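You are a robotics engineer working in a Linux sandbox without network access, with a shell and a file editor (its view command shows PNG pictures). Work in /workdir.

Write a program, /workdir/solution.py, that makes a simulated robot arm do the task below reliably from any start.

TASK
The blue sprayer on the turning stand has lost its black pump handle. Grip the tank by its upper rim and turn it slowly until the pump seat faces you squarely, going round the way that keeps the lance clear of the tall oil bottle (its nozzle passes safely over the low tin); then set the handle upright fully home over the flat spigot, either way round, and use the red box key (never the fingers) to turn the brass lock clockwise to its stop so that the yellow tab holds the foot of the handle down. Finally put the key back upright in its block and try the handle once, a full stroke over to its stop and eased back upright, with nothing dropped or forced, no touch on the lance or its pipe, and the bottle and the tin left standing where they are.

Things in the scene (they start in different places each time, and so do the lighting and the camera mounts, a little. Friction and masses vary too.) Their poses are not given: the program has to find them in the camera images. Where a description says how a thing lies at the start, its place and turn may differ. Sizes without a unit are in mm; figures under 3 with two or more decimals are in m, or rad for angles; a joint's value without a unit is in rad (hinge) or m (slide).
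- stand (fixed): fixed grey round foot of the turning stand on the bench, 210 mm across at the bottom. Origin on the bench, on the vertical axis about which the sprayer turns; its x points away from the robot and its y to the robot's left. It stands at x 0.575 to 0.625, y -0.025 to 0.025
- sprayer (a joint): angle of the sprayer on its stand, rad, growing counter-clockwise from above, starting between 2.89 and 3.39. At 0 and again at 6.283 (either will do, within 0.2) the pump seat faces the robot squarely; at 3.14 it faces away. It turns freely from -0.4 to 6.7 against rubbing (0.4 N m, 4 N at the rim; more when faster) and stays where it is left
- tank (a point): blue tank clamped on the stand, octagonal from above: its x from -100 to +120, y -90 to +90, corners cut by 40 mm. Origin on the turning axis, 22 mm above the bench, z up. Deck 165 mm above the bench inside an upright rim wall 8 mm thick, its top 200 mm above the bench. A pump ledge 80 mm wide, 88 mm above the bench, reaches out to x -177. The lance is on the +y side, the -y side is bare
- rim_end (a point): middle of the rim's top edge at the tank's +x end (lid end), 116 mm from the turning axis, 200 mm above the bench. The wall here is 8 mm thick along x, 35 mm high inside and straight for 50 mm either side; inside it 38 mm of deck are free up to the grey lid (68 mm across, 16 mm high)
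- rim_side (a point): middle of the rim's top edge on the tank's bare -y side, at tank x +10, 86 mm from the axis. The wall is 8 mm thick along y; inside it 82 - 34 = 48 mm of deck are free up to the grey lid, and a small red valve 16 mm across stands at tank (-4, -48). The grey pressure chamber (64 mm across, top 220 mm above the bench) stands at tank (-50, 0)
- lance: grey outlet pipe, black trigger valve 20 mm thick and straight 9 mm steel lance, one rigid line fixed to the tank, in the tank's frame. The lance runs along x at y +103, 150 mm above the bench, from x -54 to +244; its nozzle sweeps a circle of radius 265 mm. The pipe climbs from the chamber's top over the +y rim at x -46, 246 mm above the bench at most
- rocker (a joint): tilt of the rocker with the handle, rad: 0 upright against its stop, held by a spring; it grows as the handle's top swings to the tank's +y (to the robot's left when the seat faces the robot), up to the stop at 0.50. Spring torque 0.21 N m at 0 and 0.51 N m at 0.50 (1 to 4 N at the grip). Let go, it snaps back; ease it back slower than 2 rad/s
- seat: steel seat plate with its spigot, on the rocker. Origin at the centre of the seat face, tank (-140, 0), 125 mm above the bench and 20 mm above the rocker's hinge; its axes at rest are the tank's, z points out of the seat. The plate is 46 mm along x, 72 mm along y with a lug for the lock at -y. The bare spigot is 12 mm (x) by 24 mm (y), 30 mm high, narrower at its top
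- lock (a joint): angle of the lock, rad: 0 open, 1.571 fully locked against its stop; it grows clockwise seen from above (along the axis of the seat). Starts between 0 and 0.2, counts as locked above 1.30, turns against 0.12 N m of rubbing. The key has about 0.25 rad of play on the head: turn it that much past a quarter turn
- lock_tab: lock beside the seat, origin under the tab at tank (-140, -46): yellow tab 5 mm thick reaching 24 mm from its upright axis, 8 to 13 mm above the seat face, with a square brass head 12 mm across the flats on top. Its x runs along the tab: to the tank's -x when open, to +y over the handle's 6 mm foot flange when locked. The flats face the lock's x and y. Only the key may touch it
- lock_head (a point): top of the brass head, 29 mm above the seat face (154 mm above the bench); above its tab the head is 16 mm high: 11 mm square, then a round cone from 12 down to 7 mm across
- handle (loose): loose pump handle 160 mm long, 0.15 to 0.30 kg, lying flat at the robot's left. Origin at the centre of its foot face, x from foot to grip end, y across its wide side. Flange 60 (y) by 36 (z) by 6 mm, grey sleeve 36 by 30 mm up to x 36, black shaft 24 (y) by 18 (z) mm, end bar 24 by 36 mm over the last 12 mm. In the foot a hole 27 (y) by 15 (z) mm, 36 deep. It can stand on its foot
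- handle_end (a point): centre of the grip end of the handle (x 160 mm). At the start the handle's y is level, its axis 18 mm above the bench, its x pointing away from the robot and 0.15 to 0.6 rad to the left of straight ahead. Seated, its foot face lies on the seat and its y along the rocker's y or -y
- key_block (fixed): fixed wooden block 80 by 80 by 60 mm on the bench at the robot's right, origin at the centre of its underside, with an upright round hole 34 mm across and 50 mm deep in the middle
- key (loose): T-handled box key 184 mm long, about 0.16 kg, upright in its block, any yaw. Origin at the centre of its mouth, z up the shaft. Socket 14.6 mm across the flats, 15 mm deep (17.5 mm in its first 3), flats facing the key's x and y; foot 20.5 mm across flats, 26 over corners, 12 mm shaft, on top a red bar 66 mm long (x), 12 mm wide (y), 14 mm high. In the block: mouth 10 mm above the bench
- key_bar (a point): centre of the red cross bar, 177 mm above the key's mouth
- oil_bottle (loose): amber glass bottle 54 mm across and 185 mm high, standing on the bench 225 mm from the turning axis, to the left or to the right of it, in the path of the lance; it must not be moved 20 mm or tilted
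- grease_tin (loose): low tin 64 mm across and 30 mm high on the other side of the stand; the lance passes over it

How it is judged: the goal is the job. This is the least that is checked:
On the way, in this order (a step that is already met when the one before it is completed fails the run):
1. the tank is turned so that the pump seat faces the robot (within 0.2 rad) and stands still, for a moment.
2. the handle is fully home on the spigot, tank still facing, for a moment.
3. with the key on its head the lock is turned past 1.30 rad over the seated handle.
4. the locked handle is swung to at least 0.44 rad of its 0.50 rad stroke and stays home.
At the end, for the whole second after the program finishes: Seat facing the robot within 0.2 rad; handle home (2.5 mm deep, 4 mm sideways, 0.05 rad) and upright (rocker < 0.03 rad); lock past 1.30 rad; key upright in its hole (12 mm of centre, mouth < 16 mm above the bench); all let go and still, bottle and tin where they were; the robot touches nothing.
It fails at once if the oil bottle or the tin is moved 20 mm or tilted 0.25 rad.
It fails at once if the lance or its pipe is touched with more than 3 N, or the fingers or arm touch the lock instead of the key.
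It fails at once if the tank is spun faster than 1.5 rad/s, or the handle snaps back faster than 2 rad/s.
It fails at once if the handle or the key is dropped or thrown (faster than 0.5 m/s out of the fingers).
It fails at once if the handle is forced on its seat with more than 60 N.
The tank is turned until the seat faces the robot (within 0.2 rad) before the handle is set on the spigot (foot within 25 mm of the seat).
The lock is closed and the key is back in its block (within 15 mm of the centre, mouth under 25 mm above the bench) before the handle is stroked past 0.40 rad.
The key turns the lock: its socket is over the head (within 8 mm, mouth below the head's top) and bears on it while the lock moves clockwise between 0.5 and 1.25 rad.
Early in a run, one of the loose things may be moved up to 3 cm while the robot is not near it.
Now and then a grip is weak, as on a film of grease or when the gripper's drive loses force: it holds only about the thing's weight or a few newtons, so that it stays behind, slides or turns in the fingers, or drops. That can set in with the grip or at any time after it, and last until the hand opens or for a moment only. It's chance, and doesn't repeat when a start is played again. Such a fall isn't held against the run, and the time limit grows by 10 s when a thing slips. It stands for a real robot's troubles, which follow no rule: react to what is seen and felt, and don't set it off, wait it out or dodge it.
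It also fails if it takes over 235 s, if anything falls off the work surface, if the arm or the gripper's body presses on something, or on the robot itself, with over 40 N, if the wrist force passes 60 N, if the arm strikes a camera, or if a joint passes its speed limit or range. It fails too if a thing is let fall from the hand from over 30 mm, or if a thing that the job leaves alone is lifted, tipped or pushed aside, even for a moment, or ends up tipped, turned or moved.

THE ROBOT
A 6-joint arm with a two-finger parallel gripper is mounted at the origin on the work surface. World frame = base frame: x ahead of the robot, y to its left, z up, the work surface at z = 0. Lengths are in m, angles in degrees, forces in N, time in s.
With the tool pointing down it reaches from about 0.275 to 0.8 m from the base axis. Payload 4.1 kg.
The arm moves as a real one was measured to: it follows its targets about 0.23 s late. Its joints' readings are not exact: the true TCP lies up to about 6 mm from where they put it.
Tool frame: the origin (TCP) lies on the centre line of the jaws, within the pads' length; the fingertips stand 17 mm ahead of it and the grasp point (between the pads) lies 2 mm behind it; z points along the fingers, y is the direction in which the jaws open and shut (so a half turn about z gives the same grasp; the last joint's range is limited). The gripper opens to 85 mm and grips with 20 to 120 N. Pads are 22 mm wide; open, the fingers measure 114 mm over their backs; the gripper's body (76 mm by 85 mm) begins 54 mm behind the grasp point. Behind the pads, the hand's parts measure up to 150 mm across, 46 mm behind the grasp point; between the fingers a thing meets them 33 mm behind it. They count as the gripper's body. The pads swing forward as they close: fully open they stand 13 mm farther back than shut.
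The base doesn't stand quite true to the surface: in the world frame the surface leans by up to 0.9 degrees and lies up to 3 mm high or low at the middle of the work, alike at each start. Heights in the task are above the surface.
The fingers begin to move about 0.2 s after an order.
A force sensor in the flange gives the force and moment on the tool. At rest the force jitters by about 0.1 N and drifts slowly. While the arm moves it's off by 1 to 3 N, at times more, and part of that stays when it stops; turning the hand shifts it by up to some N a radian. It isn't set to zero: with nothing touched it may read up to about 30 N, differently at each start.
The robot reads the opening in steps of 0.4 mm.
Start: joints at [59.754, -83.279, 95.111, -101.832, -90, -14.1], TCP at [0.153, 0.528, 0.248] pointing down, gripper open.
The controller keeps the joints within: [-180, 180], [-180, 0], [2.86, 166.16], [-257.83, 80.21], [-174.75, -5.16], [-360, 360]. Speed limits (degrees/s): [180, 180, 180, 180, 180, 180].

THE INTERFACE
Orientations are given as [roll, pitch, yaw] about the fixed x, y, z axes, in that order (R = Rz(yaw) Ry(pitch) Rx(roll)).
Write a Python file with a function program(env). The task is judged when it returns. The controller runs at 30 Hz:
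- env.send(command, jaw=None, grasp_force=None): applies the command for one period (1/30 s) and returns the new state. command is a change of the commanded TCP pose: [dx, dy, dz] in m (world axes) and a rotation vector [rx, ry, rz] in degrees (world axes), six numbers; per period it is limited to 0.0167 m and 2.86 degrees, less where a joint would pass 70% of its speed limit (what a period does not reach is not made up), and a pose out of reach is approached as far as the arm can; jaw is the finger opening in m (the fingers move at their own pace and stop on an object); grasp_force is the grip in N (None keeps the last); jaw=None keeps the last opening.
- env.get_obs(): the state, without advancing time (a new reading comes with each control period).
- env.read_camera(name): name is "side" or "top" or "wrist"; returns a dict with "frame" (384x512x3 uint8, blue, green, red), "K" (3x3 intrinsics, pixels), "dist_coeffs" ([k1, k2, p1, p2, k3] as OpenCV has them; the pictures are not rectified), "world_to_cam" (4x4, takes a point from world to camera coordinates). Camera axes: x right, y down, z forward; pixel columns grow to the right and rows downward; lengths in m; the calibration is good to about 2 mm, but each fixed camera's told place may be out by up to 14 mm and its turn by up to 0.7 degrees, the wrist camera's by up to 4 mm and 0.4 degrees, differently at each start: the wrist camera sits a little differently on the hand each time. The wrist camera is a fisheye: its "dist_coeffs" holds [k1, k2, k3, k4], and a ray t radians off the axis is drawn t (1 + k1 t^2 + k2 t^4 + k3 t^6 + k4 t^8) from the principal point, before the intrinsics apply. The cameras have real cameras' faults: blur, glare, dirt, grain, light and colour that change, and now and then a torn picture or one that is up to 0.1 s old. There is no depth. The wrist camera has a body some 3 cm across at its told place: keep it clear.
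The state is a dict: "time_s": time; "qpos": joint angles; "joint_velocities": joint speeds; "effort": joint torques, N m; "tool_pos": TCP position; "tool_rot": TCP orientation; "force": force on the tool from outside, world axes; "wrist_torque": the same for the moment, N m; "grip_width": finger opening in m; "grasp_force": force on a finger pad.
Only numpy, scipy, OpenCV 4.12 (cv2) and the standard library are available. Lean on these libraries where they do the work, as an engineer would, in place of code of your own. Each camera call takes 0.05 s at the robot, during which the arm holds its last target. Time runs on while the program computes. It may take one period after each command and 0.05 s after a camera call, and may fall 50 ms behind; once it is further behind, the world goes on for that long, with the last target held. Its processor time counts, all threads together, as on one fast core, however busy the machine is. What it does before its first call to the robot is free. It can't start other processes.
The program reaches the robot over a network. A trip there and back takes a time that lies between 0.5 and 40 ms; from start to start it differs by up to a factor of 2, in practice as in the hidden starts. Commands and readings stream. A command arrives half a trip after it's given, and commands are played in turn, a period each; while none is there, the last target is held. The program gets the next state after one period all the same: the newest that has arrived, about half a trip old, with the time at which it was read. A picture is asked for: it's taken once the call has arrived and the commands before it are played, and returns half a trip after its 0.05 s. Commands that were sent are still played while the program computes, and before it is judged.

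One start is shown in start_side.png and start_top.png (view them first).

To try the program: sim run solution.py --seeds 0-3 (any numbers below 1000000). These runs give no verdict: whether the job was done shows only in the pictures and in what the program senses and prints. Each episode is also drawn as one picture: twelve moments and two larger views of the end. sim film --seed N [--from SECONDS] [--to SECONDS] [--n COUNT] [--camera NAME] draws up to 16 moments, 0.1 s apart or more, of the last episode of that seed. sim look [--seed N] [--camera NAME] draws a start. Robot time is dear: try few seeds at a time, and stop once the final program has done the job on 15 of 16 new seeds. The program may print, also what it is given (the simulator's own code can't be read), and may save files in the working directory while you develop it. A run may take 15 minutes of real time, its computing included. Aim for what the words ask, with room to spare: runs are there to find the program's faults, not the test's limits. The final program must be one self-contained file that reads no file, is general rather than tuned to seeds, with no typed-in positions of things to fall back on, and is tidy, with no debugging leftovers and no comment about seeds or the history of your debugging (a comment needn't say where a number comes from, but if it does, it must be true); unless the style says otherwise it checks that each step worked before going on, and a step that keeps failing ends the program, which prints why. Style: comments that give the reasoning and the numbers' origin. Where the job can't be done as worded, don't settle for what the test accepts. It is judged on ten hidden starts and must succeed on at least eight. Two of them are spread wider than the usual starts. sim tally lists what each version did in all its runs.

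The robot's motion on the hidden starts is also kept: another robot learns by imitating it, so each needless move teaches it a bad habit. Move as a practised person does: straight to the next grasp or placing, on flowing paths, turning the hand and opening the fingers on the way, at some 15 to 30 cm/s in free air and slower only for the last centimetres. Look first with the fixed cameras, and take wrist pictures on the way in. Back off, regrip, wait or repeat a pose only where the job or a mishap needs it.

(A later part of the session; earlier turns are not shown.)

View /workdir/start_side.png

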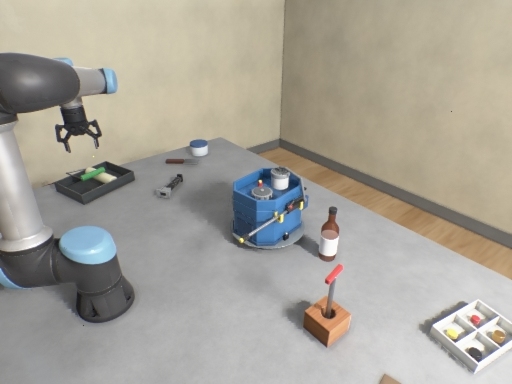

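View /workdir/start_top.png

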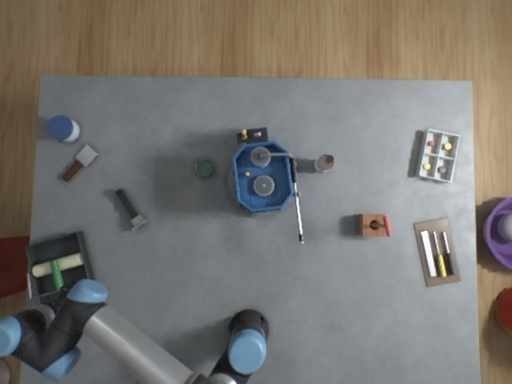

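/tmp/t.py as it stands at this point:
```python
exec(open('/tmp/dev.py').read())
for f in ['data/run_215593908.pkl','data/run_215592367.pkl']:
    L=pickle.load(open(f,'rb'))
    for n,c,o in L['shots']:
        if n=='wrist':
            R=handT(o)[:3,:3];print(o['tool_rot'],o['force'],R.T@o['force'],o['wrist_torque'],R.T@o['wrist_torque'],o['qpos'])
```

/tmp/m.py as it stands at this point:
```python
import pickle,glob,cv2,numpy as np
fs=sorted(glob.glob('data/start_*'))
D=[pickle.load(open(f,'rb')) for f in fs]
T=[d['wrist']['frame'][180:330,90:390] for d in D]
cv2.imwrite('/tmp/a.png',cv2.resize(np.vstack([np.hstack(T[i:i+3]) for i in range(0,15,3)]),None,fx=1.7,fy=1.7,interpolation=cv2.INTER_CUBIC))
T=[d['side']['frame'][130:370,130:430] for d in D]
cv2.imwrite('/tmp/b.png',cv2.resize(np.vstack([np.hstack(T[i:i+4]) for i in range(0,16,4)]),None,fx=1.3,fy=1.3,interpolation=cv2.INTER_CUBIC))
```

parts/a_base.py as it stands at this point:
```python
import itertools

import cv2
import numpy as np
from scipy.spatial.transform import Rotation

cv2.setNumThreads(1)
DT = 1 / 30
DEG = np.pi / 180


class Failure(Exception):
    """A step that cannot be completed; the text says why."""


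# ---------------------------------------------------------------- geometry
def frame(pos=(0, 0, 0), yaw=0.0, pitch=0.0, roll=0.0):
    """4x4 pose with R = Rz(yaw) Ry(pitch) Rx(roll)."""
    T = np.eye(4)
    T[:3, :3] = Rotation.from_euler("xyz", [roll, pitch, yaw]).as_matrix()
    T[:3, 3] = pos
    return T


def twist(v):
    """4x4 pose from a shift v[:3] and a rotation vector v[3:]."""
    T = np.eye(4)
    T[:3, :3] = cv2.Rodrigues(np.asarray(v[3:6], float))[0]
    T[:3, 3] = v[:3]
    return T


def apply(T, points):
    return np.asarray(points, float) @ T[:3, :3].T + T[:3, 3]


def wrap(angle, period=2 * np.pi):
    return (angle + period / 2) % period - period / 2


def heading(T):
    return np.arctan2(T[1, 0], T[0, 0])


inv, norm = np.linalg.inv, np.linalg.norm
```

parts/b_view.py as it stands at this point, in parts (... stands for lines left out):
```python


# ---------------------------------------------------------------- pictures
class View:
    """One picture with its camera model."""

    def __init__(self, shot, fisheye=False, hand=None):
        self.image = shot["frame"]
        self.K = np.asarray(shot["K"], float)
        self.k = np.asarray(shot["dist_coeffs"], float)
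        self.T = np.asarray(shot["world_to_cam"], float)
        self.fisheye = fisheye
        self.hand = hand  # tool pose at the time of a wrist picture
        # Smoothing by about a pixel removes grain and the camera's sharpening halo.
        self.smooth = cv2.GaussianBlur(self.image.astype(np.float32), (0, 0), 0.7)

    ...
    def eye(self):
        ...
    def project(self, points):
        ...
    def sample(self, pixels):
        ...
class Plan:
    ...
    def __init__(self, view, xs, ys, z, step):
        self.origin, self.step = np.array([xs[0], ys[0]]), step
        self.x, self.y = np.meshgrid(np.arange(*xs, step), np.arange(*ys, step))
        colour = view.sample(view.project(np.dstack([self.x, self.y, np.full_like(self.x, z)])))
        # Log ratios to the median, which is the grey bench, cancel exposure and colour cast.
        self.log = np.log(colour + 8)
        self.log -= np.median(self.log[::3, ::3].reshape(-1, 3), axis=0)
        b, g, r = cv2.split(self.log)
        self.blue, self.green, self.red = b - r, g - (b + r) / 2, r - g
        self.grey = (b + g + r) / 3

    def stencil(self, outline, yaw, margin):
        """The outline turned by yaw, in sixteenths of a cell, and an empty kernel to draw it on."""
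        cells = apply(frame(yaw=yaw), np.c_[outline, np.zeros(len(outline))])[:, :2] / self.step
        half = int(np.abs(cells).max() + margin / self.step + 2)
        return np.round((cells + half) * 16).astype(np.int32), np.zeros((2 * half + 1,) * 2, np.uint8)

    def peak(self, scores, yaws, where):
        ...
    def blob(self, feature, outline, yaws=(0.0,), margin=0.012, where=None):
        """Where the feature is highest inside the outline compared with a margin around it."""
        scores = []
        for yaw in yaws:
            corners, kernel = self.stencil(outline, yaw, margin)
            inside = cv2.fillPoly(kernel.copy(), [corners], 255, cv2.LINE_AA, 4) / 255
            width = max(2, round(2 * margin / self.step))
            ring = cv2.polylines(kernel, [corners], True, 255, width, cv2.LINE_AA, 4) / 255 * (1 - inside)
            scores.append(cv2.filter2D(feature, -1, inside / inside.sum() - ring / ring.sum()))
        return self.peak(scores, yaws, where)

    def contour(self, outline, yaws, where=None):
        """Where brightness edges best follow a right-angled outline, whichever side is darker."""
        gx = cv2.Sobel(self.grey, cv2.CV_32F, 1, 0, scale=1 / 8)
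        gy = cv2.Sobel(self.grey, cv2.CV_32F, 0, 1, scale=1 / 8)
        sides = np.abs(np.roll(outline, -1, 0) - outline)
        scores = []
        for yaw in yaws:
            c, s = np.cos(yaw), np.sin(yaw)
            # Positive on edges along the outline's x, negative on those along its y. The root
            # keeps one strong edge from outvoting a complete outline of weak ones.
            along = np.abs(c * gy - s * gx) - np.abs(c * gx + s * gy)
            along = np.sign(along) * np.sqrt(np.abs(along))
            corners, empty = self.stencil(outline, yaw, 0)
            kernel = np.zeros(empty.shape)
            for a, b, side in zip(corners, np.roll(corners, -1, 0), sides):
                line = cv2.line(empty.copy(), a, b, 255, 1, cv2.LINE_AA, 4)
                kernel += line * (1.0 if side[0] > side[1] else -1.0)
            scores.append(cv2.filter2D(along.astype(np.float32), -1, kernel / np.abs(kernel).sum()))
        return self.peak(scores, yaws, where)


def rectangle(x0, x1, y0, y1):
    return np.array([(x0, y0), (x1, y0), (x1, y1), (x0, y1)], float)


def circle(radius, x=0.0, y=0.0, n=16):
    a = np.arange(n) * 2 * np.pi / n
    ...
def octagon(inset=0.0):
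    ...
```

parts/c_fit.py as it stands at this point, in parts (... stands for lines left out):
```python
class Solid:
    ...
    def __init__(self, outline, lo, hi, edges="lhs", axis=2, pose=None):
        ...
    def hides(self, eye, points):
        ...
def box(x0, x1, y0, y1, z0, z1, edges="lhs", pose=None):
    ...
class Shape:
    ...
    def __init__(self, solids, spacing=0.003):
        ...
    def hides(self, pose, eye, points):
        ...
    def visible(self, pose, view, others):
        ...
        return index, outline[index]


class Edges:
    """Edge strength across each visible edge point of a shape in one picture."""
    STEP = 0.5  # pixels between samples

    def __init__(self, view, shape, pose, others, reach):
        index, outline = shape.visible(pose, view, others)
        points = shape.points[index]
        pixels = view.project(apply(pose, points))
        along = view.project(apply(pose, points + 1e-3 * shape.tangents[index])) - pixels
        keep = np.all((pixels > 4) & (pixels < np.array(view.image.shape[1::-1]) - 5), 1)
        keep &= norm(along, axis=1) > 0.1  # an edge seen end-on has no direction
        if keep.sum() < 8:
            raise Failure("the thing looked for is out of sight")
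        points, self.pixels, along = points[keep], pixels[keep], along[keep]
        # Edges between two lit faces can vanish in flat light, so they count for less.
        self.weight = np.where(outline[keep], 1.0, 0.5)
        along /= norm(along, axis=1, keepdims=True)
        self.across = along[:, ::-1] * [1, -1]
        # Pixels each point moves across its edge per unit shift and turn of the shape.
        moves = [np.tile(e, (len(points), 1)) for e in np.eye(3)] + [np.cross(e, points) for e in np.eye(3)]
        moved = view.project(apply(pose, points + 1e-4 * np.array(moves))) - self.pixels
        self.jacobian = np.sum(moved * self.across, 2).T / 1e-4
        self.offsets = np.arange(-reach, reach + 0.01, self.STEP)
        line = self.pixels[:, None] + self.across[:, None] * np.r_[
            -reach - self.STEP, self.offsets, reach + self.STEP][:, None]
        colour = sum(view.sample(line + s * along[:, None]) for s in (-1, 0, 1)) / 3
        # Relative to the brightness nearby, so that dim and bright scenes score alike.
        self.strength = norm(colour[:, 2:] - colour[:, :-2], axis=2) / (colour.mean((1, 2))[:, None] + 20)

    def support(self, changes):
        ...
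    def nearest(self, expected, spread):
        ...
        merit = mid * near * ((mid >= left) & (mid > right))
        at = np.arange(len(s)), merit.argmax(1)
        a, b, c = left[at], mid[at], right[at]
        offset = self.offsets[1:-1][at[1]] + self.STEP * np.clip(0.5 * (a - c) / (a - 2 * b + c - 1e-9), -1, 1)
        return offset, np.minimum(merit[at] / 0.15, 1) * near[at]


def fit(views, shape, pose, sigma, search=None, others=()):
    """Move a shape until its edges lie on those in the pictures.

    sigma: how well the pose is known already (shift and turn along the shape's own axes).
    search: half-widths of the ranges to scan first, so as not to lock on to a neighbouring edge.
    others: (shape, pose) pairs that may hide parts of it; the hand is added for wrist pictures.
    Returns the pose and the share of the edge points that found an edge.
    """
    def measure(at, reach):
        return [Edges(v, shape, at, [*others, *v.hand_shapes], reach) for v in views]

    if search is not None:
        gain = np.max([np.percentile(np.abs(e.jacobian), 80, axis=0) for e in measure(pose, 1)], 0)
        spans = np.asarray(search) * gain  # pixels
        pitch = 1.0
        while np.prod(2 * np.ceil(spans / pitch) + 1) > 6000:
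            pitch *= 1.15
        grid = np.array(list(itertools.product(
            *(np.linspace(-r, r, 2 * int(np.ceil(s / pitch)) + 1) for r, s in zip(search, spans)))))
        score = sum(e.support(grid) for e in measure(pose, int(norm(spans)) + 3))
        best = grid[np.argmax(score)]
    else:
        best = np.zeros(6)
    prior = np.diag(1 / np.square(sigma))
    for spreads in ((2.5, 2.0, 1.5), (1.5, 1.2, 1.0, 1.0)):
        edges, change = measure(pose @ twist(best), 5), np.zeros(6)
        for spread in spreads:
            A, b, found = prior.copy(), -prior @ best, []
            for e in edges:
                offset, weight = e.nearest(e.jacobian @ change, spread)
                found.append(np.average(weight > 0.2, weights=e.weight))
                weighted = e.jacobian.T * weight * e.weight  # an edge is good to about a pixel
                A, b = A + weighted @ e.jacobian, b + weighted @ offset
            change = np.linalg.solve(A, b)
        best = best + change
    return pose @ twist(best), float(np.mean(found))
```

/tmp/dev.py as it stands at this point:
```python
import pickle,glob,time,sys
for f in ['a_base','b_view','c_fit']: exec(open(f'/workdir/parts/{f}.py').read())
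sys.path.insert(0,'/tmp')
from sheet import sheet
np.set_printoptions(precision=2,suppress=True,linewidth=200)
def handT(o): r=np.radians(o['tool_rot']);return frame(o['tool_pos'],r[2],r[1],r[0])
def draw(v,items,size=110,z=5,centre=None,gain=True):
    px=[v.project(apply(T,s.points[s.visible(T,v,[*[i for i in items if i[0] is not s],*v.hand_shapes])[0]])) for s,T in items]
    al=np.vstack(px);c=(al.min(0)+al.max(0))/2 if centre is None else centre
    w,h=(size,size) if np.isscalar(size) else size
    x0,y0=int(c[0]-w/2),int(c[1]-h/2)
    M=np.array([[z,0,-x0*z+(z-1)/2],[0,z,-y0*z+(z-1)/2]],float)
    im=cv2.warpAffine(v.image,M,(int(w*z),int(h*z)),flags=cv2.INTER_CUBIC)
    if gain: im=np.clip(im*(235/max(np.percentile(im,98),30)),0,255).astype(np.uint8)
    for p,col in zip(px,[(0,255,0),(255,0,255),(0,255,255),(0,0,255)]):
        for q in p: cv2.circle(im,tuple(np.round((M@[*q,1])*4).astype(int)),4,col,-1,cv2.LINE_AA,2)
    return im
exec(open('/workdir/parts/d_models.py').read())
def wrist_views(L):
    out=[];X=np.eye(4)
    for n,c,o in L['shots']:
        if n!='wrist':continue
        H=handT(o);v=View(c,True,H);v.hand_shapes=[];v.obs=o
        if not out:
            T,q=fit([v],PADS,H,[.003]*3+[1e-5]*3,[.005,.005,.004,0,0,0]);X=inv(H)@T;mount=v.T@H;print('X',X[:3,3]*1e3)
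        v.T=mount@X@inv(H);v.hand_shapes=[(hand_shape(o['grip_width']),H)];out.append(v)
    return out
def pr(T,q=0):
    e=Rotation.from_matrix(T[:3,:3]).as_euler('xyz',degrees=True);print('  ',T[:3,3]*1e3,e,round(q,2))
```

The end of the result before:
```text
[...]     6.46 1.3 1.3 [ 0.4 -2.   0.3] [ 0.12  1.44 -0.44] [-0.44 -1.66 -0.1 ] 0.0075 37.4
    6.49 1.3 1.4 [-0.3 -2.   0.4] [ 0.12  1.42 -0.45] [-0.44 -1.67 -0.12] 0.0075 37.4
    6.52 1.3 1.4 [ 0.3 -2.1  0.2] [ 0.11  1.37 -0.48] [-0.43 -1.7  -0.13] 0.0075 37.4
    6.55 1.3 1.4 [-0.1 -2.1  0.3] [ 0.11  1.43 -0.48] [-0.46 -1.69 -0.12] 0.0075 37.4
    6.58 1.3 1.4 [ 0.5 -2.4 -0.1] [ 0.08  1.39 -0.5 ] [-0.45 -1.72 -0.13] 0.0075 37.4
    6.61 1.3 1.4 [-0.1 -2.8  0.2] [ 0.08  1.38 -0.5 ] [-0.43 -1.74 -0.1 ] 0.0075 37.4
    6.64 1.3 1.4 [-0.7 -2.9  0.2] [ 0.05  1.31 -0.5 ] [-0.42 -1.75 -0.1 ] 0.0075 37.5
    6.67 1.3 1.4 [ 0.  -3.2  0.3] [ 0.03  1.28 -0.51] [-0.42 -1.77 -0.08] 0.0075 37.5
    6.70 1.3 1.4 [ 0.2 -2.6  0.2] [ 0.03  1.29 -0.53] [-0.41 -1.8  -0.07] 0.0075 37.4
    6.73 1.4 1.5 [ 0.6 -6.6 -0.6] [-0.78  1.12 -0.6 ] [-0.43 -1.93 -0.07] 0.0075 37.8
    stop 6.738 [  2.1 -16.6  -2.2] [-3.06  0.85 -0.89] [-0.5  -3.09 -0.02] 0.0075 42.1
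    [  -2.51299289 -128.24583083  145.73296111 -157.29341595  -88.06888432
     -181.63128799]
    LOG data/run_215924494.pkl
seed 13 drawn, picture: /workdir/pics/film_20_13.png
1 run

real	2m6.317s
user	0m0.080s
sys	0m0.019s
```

```bash
cd /workdir; cat > /tmp/t.py <<'E'
exec(open('/tmp/dev.py').read())
L=pickle.load(open('data/run_215924494.pkl','rb'));V=wrist_views(L)
ims=[cv2.resize(v.image[100:280,150:330],None,fx=3.5,fy=3.5,interpolation=cv2.INTER_CUBIC) for v in V[2:]]
sheet(ims,3,'/tmp/a.png')
E
python3 /tmp/t.py
```

View /tmp/a.png

View /workdir/pics/film_20_13.png

```text
X [ 0.53  3.05 -1.47]
```

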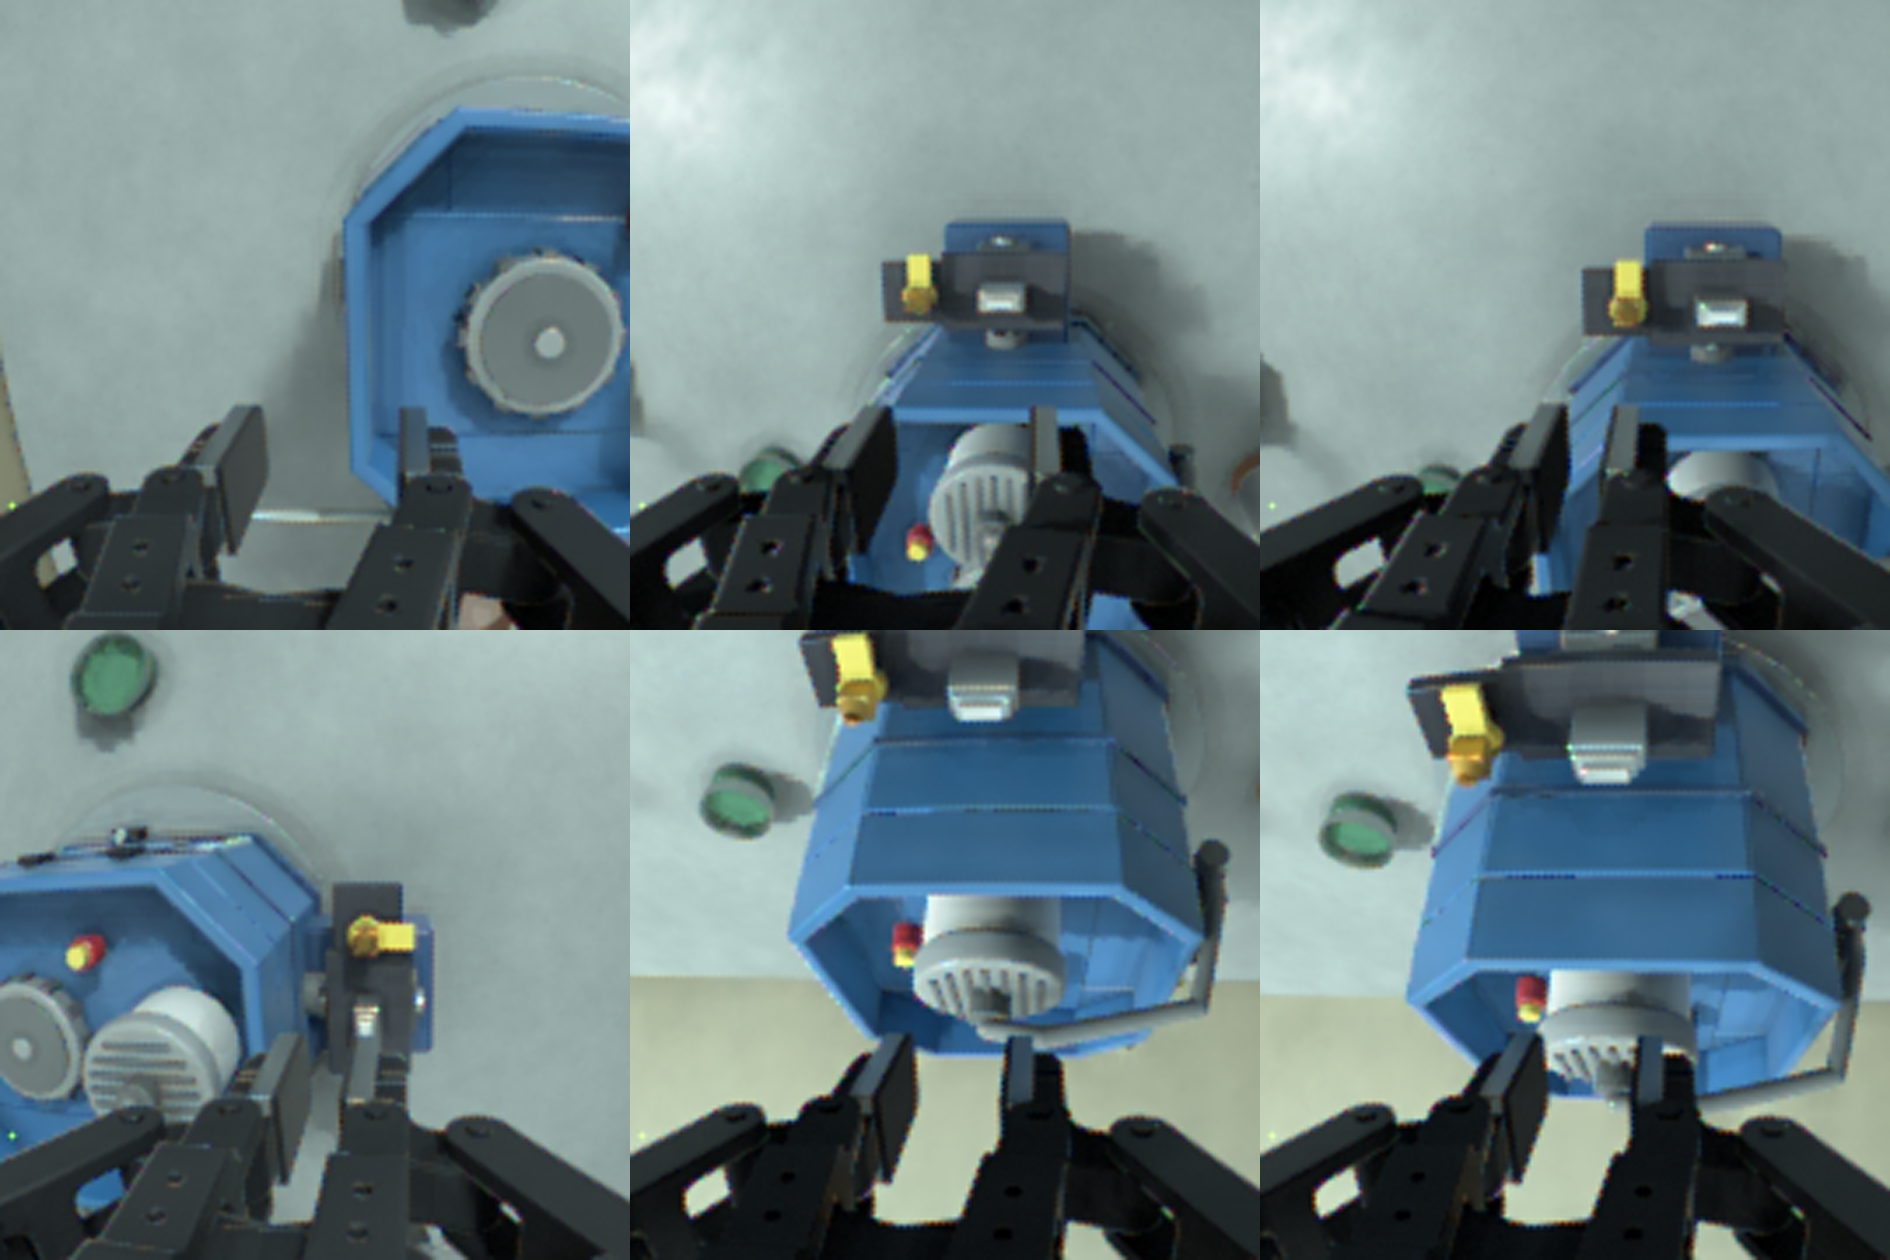

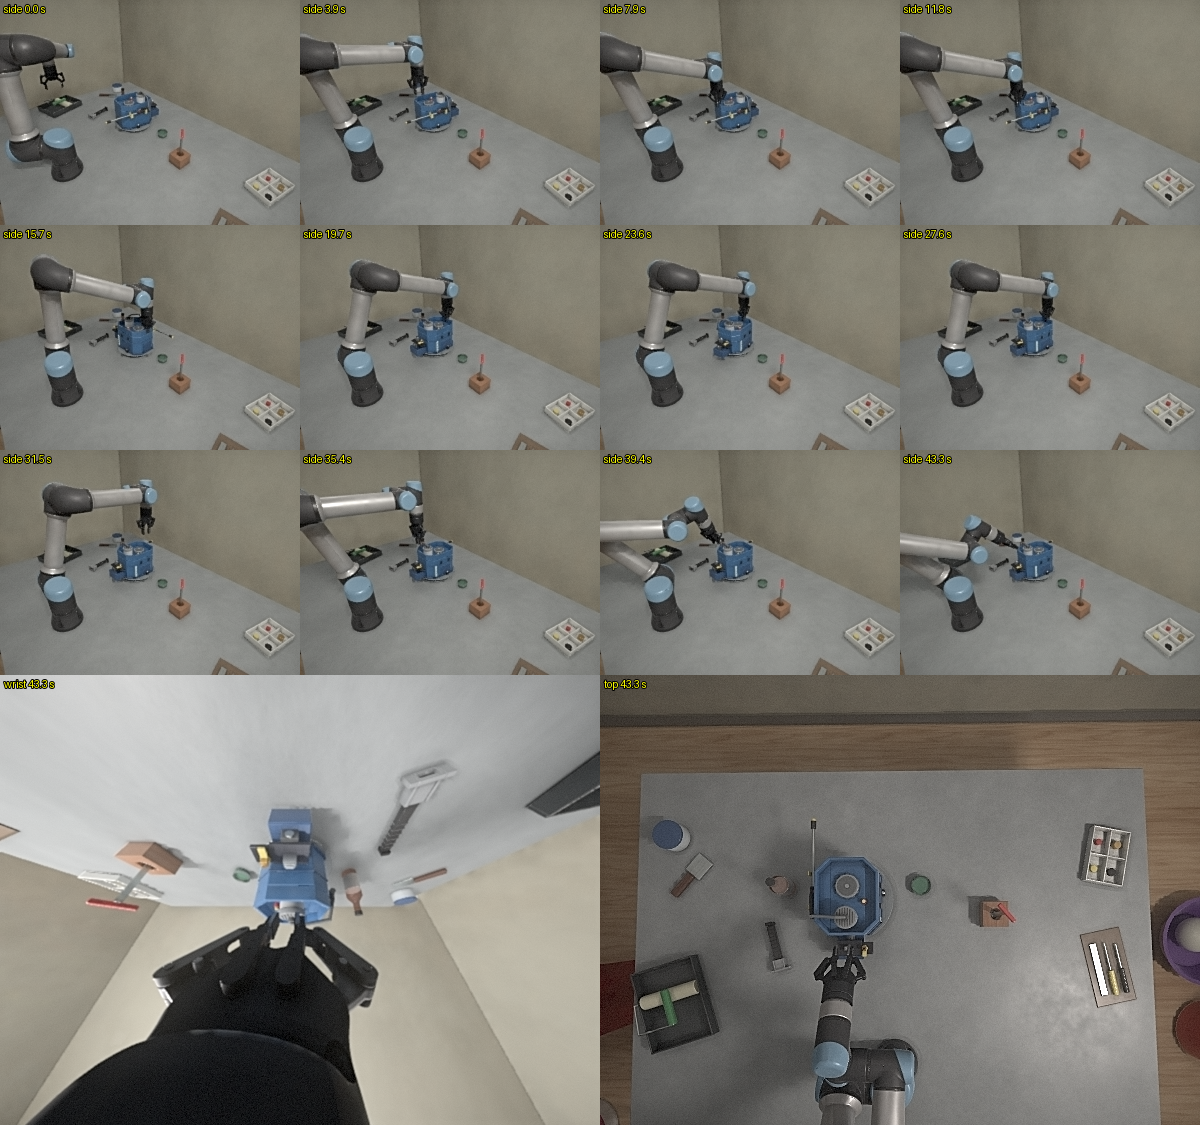

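```bash
cd /workdir; cat > /tmp/t.py <<'E'
exec(open('/tmp/dev.py').read())
L=pickle.load(open('data/run_215924494.pkl','rb'));V=wrist_views(L)
S=Shape([box(-23,23,-36,36,-6,0,'h'),box(-18,18,-66,-36,-6,0,'h'),box(-6,6,-12,12,0,22,'s'),box(-3,3,-9,9,22,30,'h'),box(-37,40,-40,40,-60,-37,'h'),
  Solid(octagon()+[140,0],-95,75,'h'),box(-6,6,-52,-40,13,24,'hs'),box(-24,0,-53,-39,8,13,'h')],.002)
ims=[]
for v in V[3:]:
    T,q=fit([v],S,frame((.377,.126,.125)),[.01,.01,.005,.01,.01,.05],[.008,.008,.006,0,0,0]);pr(T,q)
    ims.append(draw(v,[(S,T)],100,6,v.project(apply(T,[0,-.01,0]))))
    p=Plan(v,(T[0,3]-.05,T[0,3]+.05),(T[1,3]-.08,T[1,3]+.05),T[2,3],.00025)
    if v is V[4] or v is V[7]: 
        im=np.clip(np.exp(p.log)*110,0,255).astype(np.uint8)
        im[::40]=im[::40]//2;im[:,::40]=im[:,::40]//2;cv2.imwrite('/tmp/p%d.png'%(v is V[4]),im)
ims.append(np.zeros_like(ims[0]));a=cv2.imread('/tmp/p1.png');ims[-1][:a.shape[0],:a.shape[1]]=a
sheet(ims,3,'/tmp/a.png')
E
python3 /tmp/t.py
```

View /tmp/a.png

```text
X [ 0.53  3.05 -1.47]
   [377.04 126.47 131.52] [-0.2  -0.13 -0.8 ] 0.86
   [376.38 125.75 132.35] [ 0.2  -0.44 -0.32] 0.82
   [377.85 125.26 128.1 ] [-0.08 -0.04  0.06] 0.87
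   [379.48 126.63 127.73] [1.35 0.12 0.79] 0.88
   [378.59 126.72 128.89] [0.99 0.18 0.46] 0.88
```

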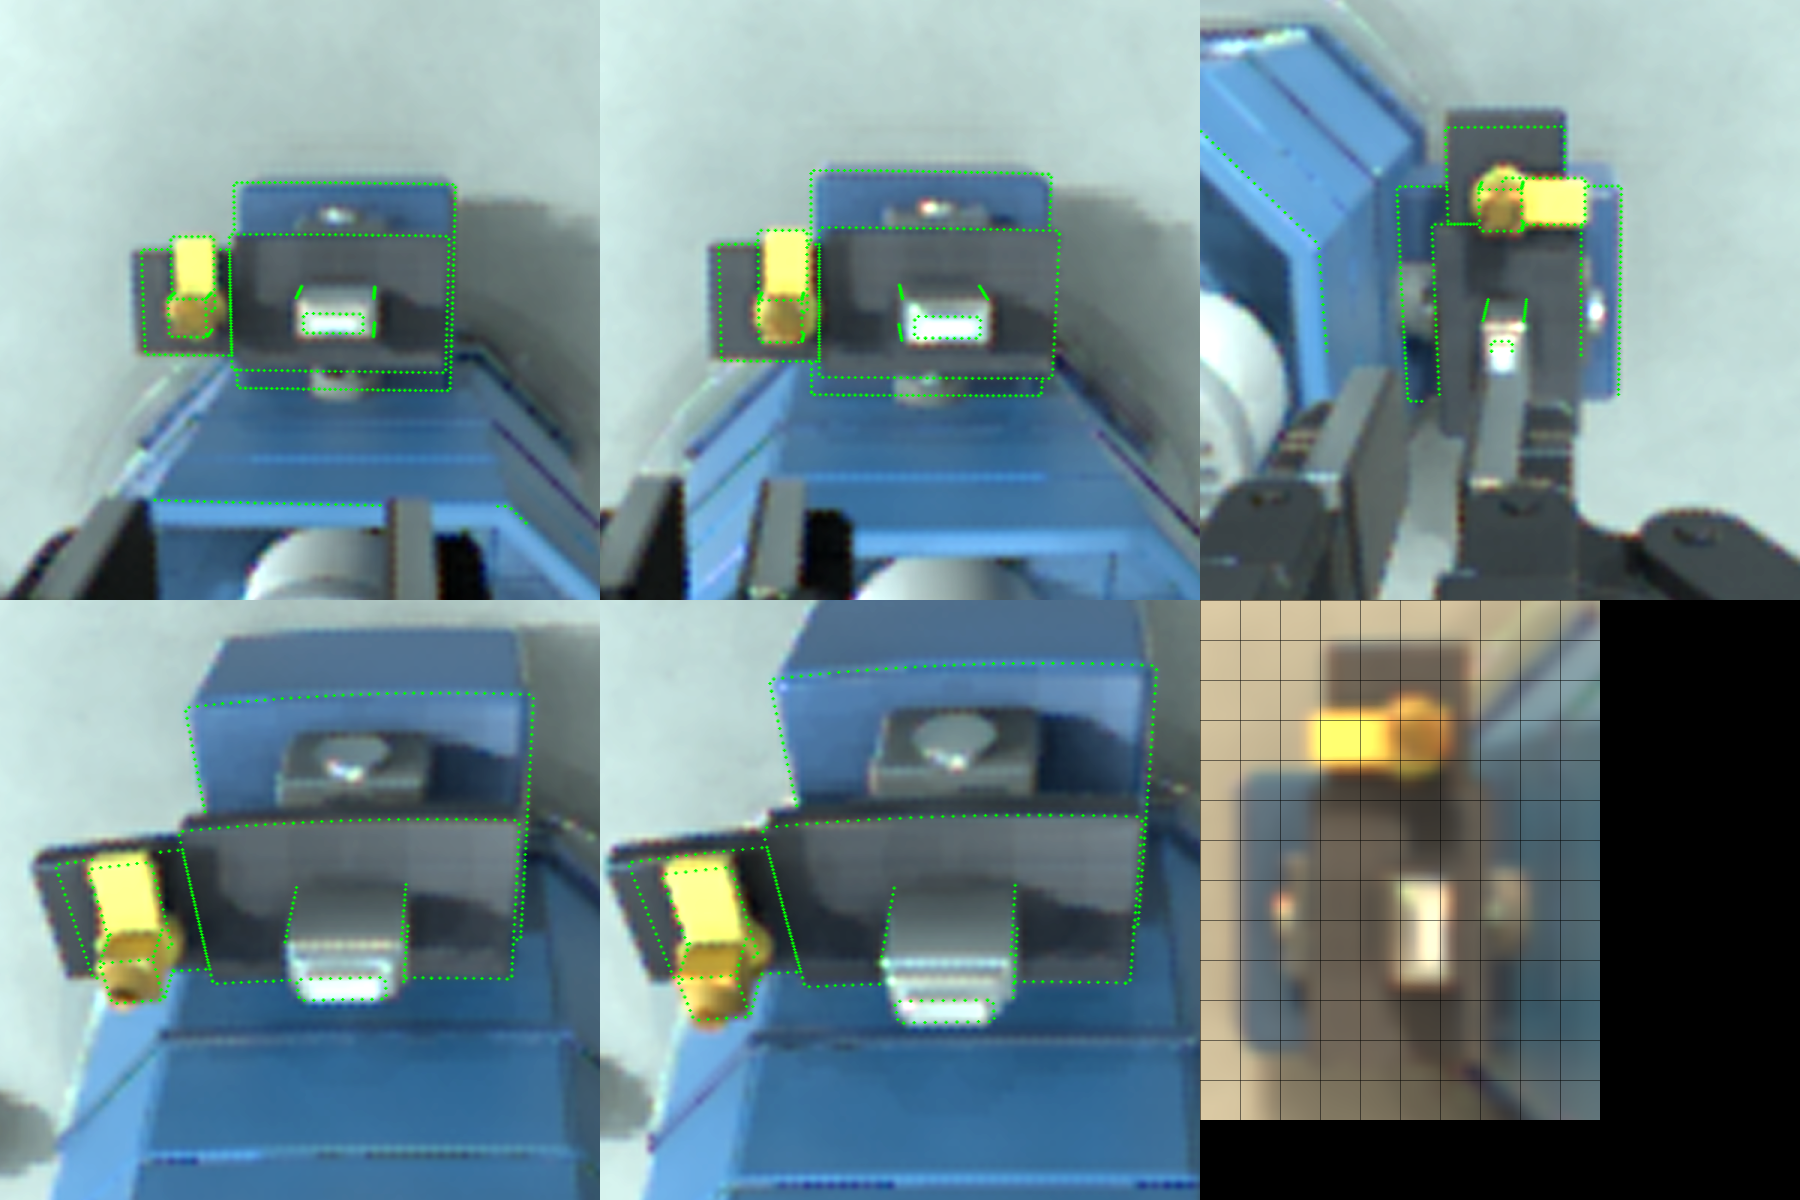

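```bash
cd /workdir; cat > /tmp/t.py <<'E'
exec(open('/tmp/dev.py').read())
L=pickle.load(open('data/run_215924494.pkl','rb'));V=wrist_views(L)[3:]
P=dict(ly=70,lx=18,th=6,tw=7,sh=20,tx=3,ty=9,px=23,py=36,lex=37,ley=40,lz=-37)
def mk(ly,lx,th,tw,sh,tx,ty,px,py,lex,ley,lz):
  return Shape([box(-px,px,-py,py,-th,0),box(-lx,lx,-ly,-py,-th,0),box(-6,6,-12,12,0,sh,'sh'),box(-tx,tx,-ty,ty,sh,30,'h'),box(-lex,40,-ley,ley,-60,lz,'h'),
  Solid(octagon()+[140,0],-95,75,'h'),box(-6,6,-52,-40,13,24,'s'),box(-24,0,-46-tw,-46+tw,8,13,'lh')],.002)
def sc(P,show=False):
    S=mk(**P);o=[]
    for v in V:
        T,q=fit([v],S,frame((.3775,.126,.127)),[.01,.01,.005,.01,.01,.05],[.003,.003,.003,0,0,0])
        if show:pr(T,q)
        o.append(Edges(v,S,T,[],2).support(np.zeros((1,6)))[0])
    return np.mean(o)
sc(P,True)
for k in P:
    r=[(P[k]+d,sc({**P,k:P[k]+d})) for d in (-3,-2,-1,0,1,2,3) if P[k]+d!=0];print(k,[(a,round(b*1e3)) for a,b in r])
    if k in('ly','lx','th','tw','sh','tx','ty'):P[k]=max(r,key=lambda x:x[1])[0]
sc(P,True)
E
python3 /tmp/t.py
```

```text
X [ 0.53  3.05 -1.47]
   [377.58 126.48 128.84] [ 0.28  0.23 -0.29] 0.92
   [376.92 126.45 130.6 ] [ 0.14 -0.22 -0.07] 0.88
   [377.73 125.   127.94] [-0.33 -0.1   0.02] 0.91
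   [378.37 126.49 128.83] [1.19 0.39 0.74] 0.88
   [377.68 126.65 129.63] [0.7  0.37 0.33] 0.89
ly [(67, 414), (68, 417), (69, 421), (70, 424), (71, 425), (72, 424), (73, 421)]
lx [(15, 411), (16, 417), (17, 423), (18, 425), (19, 422), (20, 416), (21, 411)]
th [(3, 421), (4, 422), (5, 424), (6, 425), (7, 425), (8, 425), (9, 424)]
tw [(4, 418), (5, 423), (6, 425), (7, 425), (8, 423), (9, 420), (10, 415)]
sh [(17, 422), (18, 424), (19, 424), (20, 425), (21, 425), (22, 426), (23, 425)]
tx [(1, 421), (2, 424), (3, 426), (4, 426), (5, 423), (6, 420)]
ty [(6, 423), (7, 424), (8, 425), (9, 426), (10, 426), (11, 426), (12, 425)]
px [(20, 412), (21, 416), (22, 423), (23, 426), (24, 424), (25, 418), (26, 414)]
py [(33, 415), (34, 420), (35, 424), (36, 426), (37, 427), (38, 426), (39, 425)]
lex [(34, 422), (35, 425), (36, 425), (37, 426), (38, 426), (39, 424), (40, 422)]
ley [(37, 426), (38, 427), (39, 427), (40, 426), (41, 422), (42, 417), (43, 413)]
lz [(-40, 428), (-39, 427), (-38, 427), (-37, 426), (-36, 425), (-35, 425), (-34, 423)]
   [377.72 126.69 128.17] [ 0.34  0.23 -0.26] 0.91
   [377.34 126.8  128.14] [ 0.27 -0.3   0.1 ] 0.87
   [377.75 125.39 128.05] [-0.07 -0.13  0.02] 0.92
   [378.85 126.51 128.39] [1.14 0.27 0.76] 0.89
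   [378.09 126.65 129.34] [0.78 0.33 0.46] 0.92
```

```bash
cd /workdir; python3 - <<'E'
import re
def sub(f,a,b):
    s=open(f).read();assert a in s,(f,a);open(f,'w').write(s.replace(a,b))
sub('parts/a_base.py','''def twist(v):
    """4x4 pose from a shift v[:3] and a rotation vector v[3:]."""
    T = np.eye(4)
    T[:3, :3] = cv2.Rodrigues(np.asarray(v[3:6], float))[0]
    T[:3, 3] = v[:3]
''','''def twist(v, pivot=(0, 0, 0)):
    """4x4 motion: a turn by the rotation vector v[3:] about a pivot, then a shift by v[:3]."""
    T = np.eye(4)
    T[:3, :3] = cv2.Rodrigues(np.asarray(v[3:], float))[0]
    T[:3, 3] = np.add(v[:3], pivot) - T[:3, :3] @ pivot
''')
sub('parts/a_base.py','inv, norm = np.linalg.inv, np.linalg.norm\n','')
sub('parts/a_base.py','DEG = np.pi / 180\n','inv, norm = np.linalg.inv, np.linalg.norm\n')
s=open('parts/a_base.py').read().rstrip()+'\n';open('parts/a_base.py','w').write(s)
f='parts/b_view.py'
sub(f,'fisheye=False, hand=None','fisheye=False')
sub(f,'        self.hand = hand  # tool pose at the time of a wrist picture\n','        self.hand_shapes = []  # (shape, pose) of the gripper, in a wrist picture\n')
sub(f,'''        colour = view.sample(view.project(np.dstack([self.x, self.y, np.full_like(self.x, z)])))
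''','''        self.view, self.points = view, np.dstack([self.x, self.y, np.full_like(self.x, z)])
        colour = view.sample(view.project(self.points))
''')
sub(f,'self.origin, self.step = np.array([xs[0], ys[0]]), step','self.step = step')
sub(f,'''    def stencil(''','''    @classmethod
    def around(cls, view, centre, half, z, step):
        return cls(view, (centre[0] - half, centre[0] + half), (centre[1] - half, centre[1] + half), z, step)

    def distance(self, point):
        return np.hypot(self.x - point[0], self.y - point[1])

    def stencil(''')
sub(f,'''            scores.append(cv2.filter2D(feature, -1, inside / inside.sum() - ring / ring.sum()))''','''            scores.append(correlate(feature, inside / inside.sum() - ring / ring.sum()))''')
sub(f,'''            scores.append(cv2.filter2D(along.astype(np.float32), -1, kernel / np.abs(kernel).sum()))''','''            scores.append(correlate(along, kernel / np.abs(kernel).sum()))''')
sub(f,'''        sides = np.abs''','''        for shape, pose in self.view.hand_shapes:
            hidden = shape.hides(pose, self.view.eye, self.points.reshape(-1, 3)).reshape(gx.shape)
            gx[hidden] = gy[hidden] = 0
        sides = np.abs''')
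sub(f,'''def rectangle(''','''def correlate(image, kernel):
    return fftconvolve(image.astype(np.float32), kernel[::-1, ::-1].astype(np.float32), "same")


def rectangle(''')
sub('parts/a_base.py','from scipy.spatial','from scipy.signal import fftconvolve\nfrom scipy.spatial')
f='parts/c_fit.py'
sub(f,'def __init__(self, view, shape, pose, others, reach):','def __init__(self, view, shape, pose, others, reach, pivot=(0, 0, 0)):')
sub(f,'''moves = [np.tile(e, (len(points), 1)) for e in np.eye(3)] + [np.cross(e, points) for e in np.eye(3)]''','''moves = [np.tile(e, (len(points), 1)) for e in np.eye(3)]
        moves += [np.cross(e, points - pivot) for e in np.eye(3)]''')
sub(f,'search=None, others=()):','search=None, others=(), pivot=(0, 0, 0)):')
sub(f,'*v.hand_shapes], reach)','*v.hand_shapes], reach, pivot)')
sub(f,'twist(best)','twist(best, pivot)')
sub(f,"    Returns the pose and","    pivot: the point of the shape that the turns are about.\n    Returns the pose and")
sub('/tmp/dev.py',"View(c,True,H)","View(c,True)")
s=open('parts/d_models.py').read()
s=s[:s.index("HANDLE = ")]+'''

def handle_solids(pose=None):
    return [box(0, 6, -30, 30, -18, 18, pose=pose), box(6, 36, -18, 18, -15, 15, pose=pose),
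            box(36, 148, -12, 12, -9, 9, pose=pose), box(148, 160, -12, 12, -18, 18, pose=pose)]


UPRIGHT = frame(pitch=-np.pi / 2)  # the seated handle in the seat's frame
HANDLE = Shape(handle_solids())
# In the seat's frame: plate, lug, ledge, tank and lock head. The lug, the plate's thickness, the
# spigot's narrow top and the tab's width are not given in the task; they were sized on pictures.
MOUNT = [box(-23, 23, -36, 36, -6, 0), box(-18, 18, -71, -36, -6, 0),
         box(-37, 40, -39, 39, -60, -37, "h"), Solid(octagon() + (140, 0), -95, 75, "h"),
         box(-6, 6, -52, -40, 13, 24, "s")]
SPIGOT = [box(-6, 6, -12, 12, 0, 22, "hs"), box(-3.5, 3.5, -9.5, 9.5, 22, 30, "h")]
TAB = box(-24, 0, -6.5, 6.5, 8, 13, "lh", pose=frame((0, -0.046, 0), -0.1))  # open: 0 to 0.2 rad
SEAT = Shape([*MOUNT, *SPIGOT, TAB], 0.002)
SEATED = Shape([*MOUNT, *handle_solids(UPRIGHT)])
KEY = Shape([box(-33, 33, -6, 6, 170, 184), Solid(circle(6), 18, 170, "r"),
             box(-10.25, 10.25, -10.25, 10.25, 0, 18)], 0.002)
BLOCK = Shape([box(-40, 40, -40, 40, 0, 60, "hs"), Solid(circle(17), 59.9, 60, "h")], 0.004)

SEAT_ON_TANK = frame((-0.140, 0, 0.125))
LOCK_Y = -0.046  # the lock's axis in the seat's frame
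KEY_BAR = np.array([0, 0, 0.177])
'''
open('parts/d_models.py','w').write(s)
E
cat > parts/e_arm.py <<'E'


# ---------------------------------------------------------------- the arm
# A hand pose is [x, y, z, yaw, pitch, roll], with no pitch and roll when the fingers point down.
# Yaw is not wrapped, so that a path knows which way round the last joint goes.
FAST, NEAR = 0.28, 0.07  # m/s in free air and over the last centimetres
TURN_RATE = 1.1  # rad/s of the hand; the controller allows 1.5
JOINT_RATE = 1.6  # rad/s of any joint; the controller allows 2.2
LEAD = 0.1  # s: the arm's 0.23 s lag is about half a delay and half a smoothing, which this undoes
# m/s of giving way per N. Gripping the rim the arm proved to be 17 N/mm stiff; this gain then
# removes a force in 0.3 s, which is twice the remaining delay and so does not ring.
GIVE = 2e-4


def tool(pose):
    return frame(pose[:3], pose[3], pose[4], pose[5] + np.pi)


def shifted(pose, dx=0.0, dy=0.0, dz=0.0):
    return np.add(pose, [dx, dy, dz, 0, 0, 0])


def joints(pose):
    """Joint angles for a hand pose, and the shoulder-to-wrist span (0.817 m at full stretch).

    The link lengths are a UR5e's; with a 156 mm tool they reproduce the robot's readings.
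    """
    T = tool(pose)
    z = T[:3, 2]
    wrist = T[:3, 3] - 0.2564 * z
    q1 = np.arctan2(wrist[1], wrist[0]) - np.arcsin(min(0.134 / norm(wrist[:2]), 1))
    ahead, left = np.array([np.cos(q1), np.sin(q1), 0]), np.array([-np.sin(q1), np.cos(q1), 0])
    link = np.cross(z, left)
    link /= norm(link)
    out, up = (wrist - 0.1 * link) @ ahead, wrist[2] - 0.1 * link[2] - 0.163
    span = np.hypot(out, up)
    q3 = np.arccos(np.clip((span ** 2 - 0.425 ** 2 - 0.392 ** 2) / (2 * 0.425 * 0.392), -1, 1))
    q2 = -np.arctan2(up, out) - np.arctan2(0.392 * np.sin(q3), 0.425 + 0.392 * np.cos(q3))
    q4 = -np.pi / 2 - q2 - q3 - np.arctan2(link[2], link @ ahead)
    q6 = np.arctan2(T[:3, 1] @ link, T[:3, 0] @ link)
    q6 = q1 - pose[3] + wrap(-q6 - q1 + pose[3])
    return np.array([q1, q2, q3, q4, -np.arccos(z @ left), q6]), span


class Arm:
    """Smooth paths, a zeroed force reading, the fingers and the calibrated wrist camera."""

    def __init__(self, env):
        self.env = env
        self.obs = env.get_obs()
        self.pose = self.pose_of(self.hand, np.radians(self.obs["qpos"][0] - self.obs["qpos"][5]))
        self.sent = tool(self.pose)
        self.jaw = self.squeeze = None
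        self.holding = None  # width of the thing being carried
        self.loads = [np.r_[self.obs["force"], self.obs["wrist_torque"]]]
        self.zero = self.loads[0]
        self.mount = self.mount_fix = None

    @property
    def hand(self):
        roll, pitch, yaw = np.radians(self.obs["tool_rot"])
        return frame(self.obs["tool_pos"], yaw, pitch, roll)

    @property
    def width(self):
        return self.obs["grip_width"]

    def pose_of(self, T, near=None):
        """Hand pose for a tool frame, by the shortest turn that the last joint's range allows."""
        near = self.pose[3] if near is None else near
        roll, pitch, yaw = Rotation.from_matrix(T[:3, :3]).as_euler("xyz")
        pose = np.array([*T[:3, 3], near + wrap(yaw - near), pitch, wrap(roll - np.pi)])
        q6 = joints(pose)[0][5]
        if abs(q6) > 2 * np.pi - 0.1:
            pose[3] += 2 * np.pi * np.sign(q6)
        return pose

    def step(self, pose):
        """One control period towards a pose."""
        target = tool(pose + LEAD * (pose - self.pose) / DT)
        shift = target[:3, 3] - self.sent[:3, 3]
        turn = cv2.Rodrigues(target[:3, :3] @ self.sent[:3, :3].T)[0].ravel()
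        # Stay inside the controller's limits, which would silently drop the excess.
        shift *= min(1, 0.016 / (norm(shift) + 1e-12))
        turn *= min(1, 0.048 / (norm(turn) + 1e-12))
        self.obs = self.env.send([*shift, *np.degrees(turn)], jaw=self.jaw, grasp_force=self.squeeze)
        self.sent = twist([*shift, *turn], self.sent[:3, 3]) @ self.sent
        self.pose = np.array(pose, float)
        self.loads = self.loads[-5:] + [np.r_[self.obs["force"], self.obs["wrist_torque"]]]
        if self.holding and self.width < self.holding - 0.004:
            self.holding = None
            raise Slipped("it slipped out of the fingers")

    def wait(self, seconds):
        for _ in range(round(seconds / DT)):
            self.step(self.pose)

    def settle(self):
        """Let the arm catch up with its target."""
        for _ in range(15):
            self.step(self.pose)
            if np.abs(self.obs["joint_velocities"]).max() < 0.6:
                break

    def tare(self):
        """The sensor's offset shifts as the hand turns, so it is zeroed before every contact."""
        self.zero = np.mean(self.loads[-4:], 0)

    @property
    def force(self):
        return np.mean(self.loads[-2:], 0)[:3] - self.zero[:3]

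    @property
    def moment(self):
        return np.mean(self.loads[-2:], 0)[3:] - self.zero[3:]

    def give(self, gain=1.0):
        """This period's shift along the felt force; the first newton is the sensor's noise."""
        f = self.force
        return np.clip(gain * GIVE * (f - np.clip(f, -1, 1)), -0.01, 0.01) * DT

    def glide(self, *legs, blend=0.6, guard=None):
        """Flow through (pose, speed) legs: constant speed on each, smoothed over `blend` seconds,
        which rounds the corners and eases the start and the stop. A guard force stops it early."""
        knots, times = [self.pose], [0.0]
        for pose, speed in legs:
            way = pose - knots[-1]
            q = np.array([joints(knots[-1] + u * way)[0] for u in np.linspace(0, 1, 5)])
            times.append(times[-1] + max(norm(way[:3]) / speed, norm(way[3:]) / TURN_RATE,
                                         4 * np.abs(np.diff(q, axis=0)).max() / JOINT_RATE, 1e-3))
            knots.append(np.asarray(pose, float))
        window = np.hanning(round(blend / DT) + 1)[1:-1]
        clock = np.arange(2 - len(window), times[-1] / DT + len(window)) * DT
        path = np.transpose([np.convolve(np.interp(clock, times, column), window / window.sum(), "valid")
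                             for column in np.transpose(knots)])
        self.tare()
        for pose in path:
            self.step(pose)
            if guard and norm(self.force) > guard:
                self.recoil()
                raise Failure("the hand met something on its way")

    def recoil(self, back=0.002):
        """Take back the lead that the target has over the arm, and a little more."""
        here = self.obs["tool_pos"] + back * self.force / (norm(self.force) + 1e-9)
        self.pose = np.r_[here, self.pose[3:]]
        self.step(self.pose)

    def lower(self, depths, speeds, limit=5.0):
        """Go straight down, giving way sideways, until something pushes back by `limit` N or the
        last depth is reached. The speed follows the table. Returns (depth, whether it touched)."""
        top, speed = self.pose[2], 0.0
        self.tare()
        while top - self.pose[2] < depths[-1]:
            speed = min(speed + 0.25 * DT, np.interp(top - self.pose[2], depths, speeds))
            self.step(shifted(self.pose, *self.give(2)[:2], -speed * DT))
            if self.force[2] > limit:
                self.recoil(0)
                return top - self.pose[2], True
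            if norm(self.force) > 25:
                self.recoil(0.001)
                raise Failure("it jammed on the way down")
        return depths[-1], False

    def grip(self, squeeze, width):
        """Close on a thing of this width, centring on it if it does not come to the fingers."""
        self.jaw, self.squeeze = 0.0, squeeze
        self.wait(0.2)  # the fingers start this late, and meanwhile the arm comes to rest
        self.tare()
        widths = []
        for _ in range(45):
            across = tool(self.pose)[:3, 1]
            self.step(shifted(self.pose, *across * (across @ self.give())))
            widths.append(self.width)
            if len(widths) > 4 and widths[-4] - widths[-1] < 0.0005 and widths[-1] < width + 0.006:
                break
        if abs(self.width - width) > 0.004:
            raise Failure(f"the fingers closed to {1e3 * self.width:.0f} mm, not {1e3 * width:.0f} mm")

    def release(self, opening):
        self.holding, self.jaw = None, opening
        for _ in range(30):
            self.step(self.pose)
            if self.width > opening - 0.008:
                break

    def calibrate_camera(self):
        """Find how far the wrist camera sits from its told place by where the open pads appear."""
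        hand = self.hand
        for _ in range(3):
            view = View(self.env.read_camera("wrist"), fisheye=True)
            seen, quality = fit([view], PADS, hand, [0.003] * 3 + [1e-5] * 3, [0.005] * 3 + [0] * 3)
            if quality > 0.5:
                self.mount = view.T @ hand
                self.mount_fix = view.T @ seen @ inv(self.mount)
                return
        raise Failure("the wrist camera does not show the fingers")

    def look(self):
        """A wrist picture once the arm is still, so that a picture 0.1 s old is as good as any."""
        self.settle()
        view = View(self.env.read_camera("wrist"), fisheye=True)
        view.hand = inv(view.T) @ self.mount
        view.T = self.mount_fix @ view.T
        view.hand_shapes = [(hand_shape(self.width), view.hand)]
        return view
E
python3 - <<'E'
s=open('/workdir/parts/a_base.py').read()
s=s.replace('''the text says why."""
''','''the text says why."""


class Slipped(Failure):
    """The thing being carried has left the fingers."""
''')
open('/workdir/parts/a_base.py','w').write(s)
E
echo "exec(open('/workdir/parts/e_arm.py').read())" >> /tmp/dev.py
cat > /tmp/t.py <<'E'
exec(open('/tmp/dev.py').read())
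for f in ['data/run_215924494.pkl','data/run_215592367.pkl']:
  L=pickle.load(open(f,'rb'))
  for c,j,o in L['steps'][::130]:
    r=np.radians(o['tool_rot']);y0=np.radians(o['qpos'][0]-o['qpos'][5])
    print(np.degrees(joints(np.array([*o['tool_pos'],y0+wrap(r[2]-y0),r[1],wrap(r[0]-np.pi)]))[0])-o['qpos'])
E
python3 /tmp/t.py
```

```text
[-0.  0.  0.  0.  0.  0.]
[-0. -0.  0.  0.  0.  0.]
[-0.  0.  0. -0. -0.  0.]
[ 0.  0.  0.  0. -0.  0.]
[-0. -0.  0. -0.  0.  0.]
[-0. -0.  0. -0.  0.  0.]
[-0.  0. -0.  0.  0.  0.]
[-0.  0. -0.  0. -0.  0.]
[-0. -0.  0.  0.  0.  0.]
[-0. -0. -0.  0.  0.  0.]
[-0. -0.  0.  0.  0.  0.]
[-0. -0.  0. -0.  0.  0.]
[-0.  0.  0. -0.  0.  0.]
[-0. -0. -0.  0.  0.  0.]
[-0.  0. -0.  0.  0.  0.]
```

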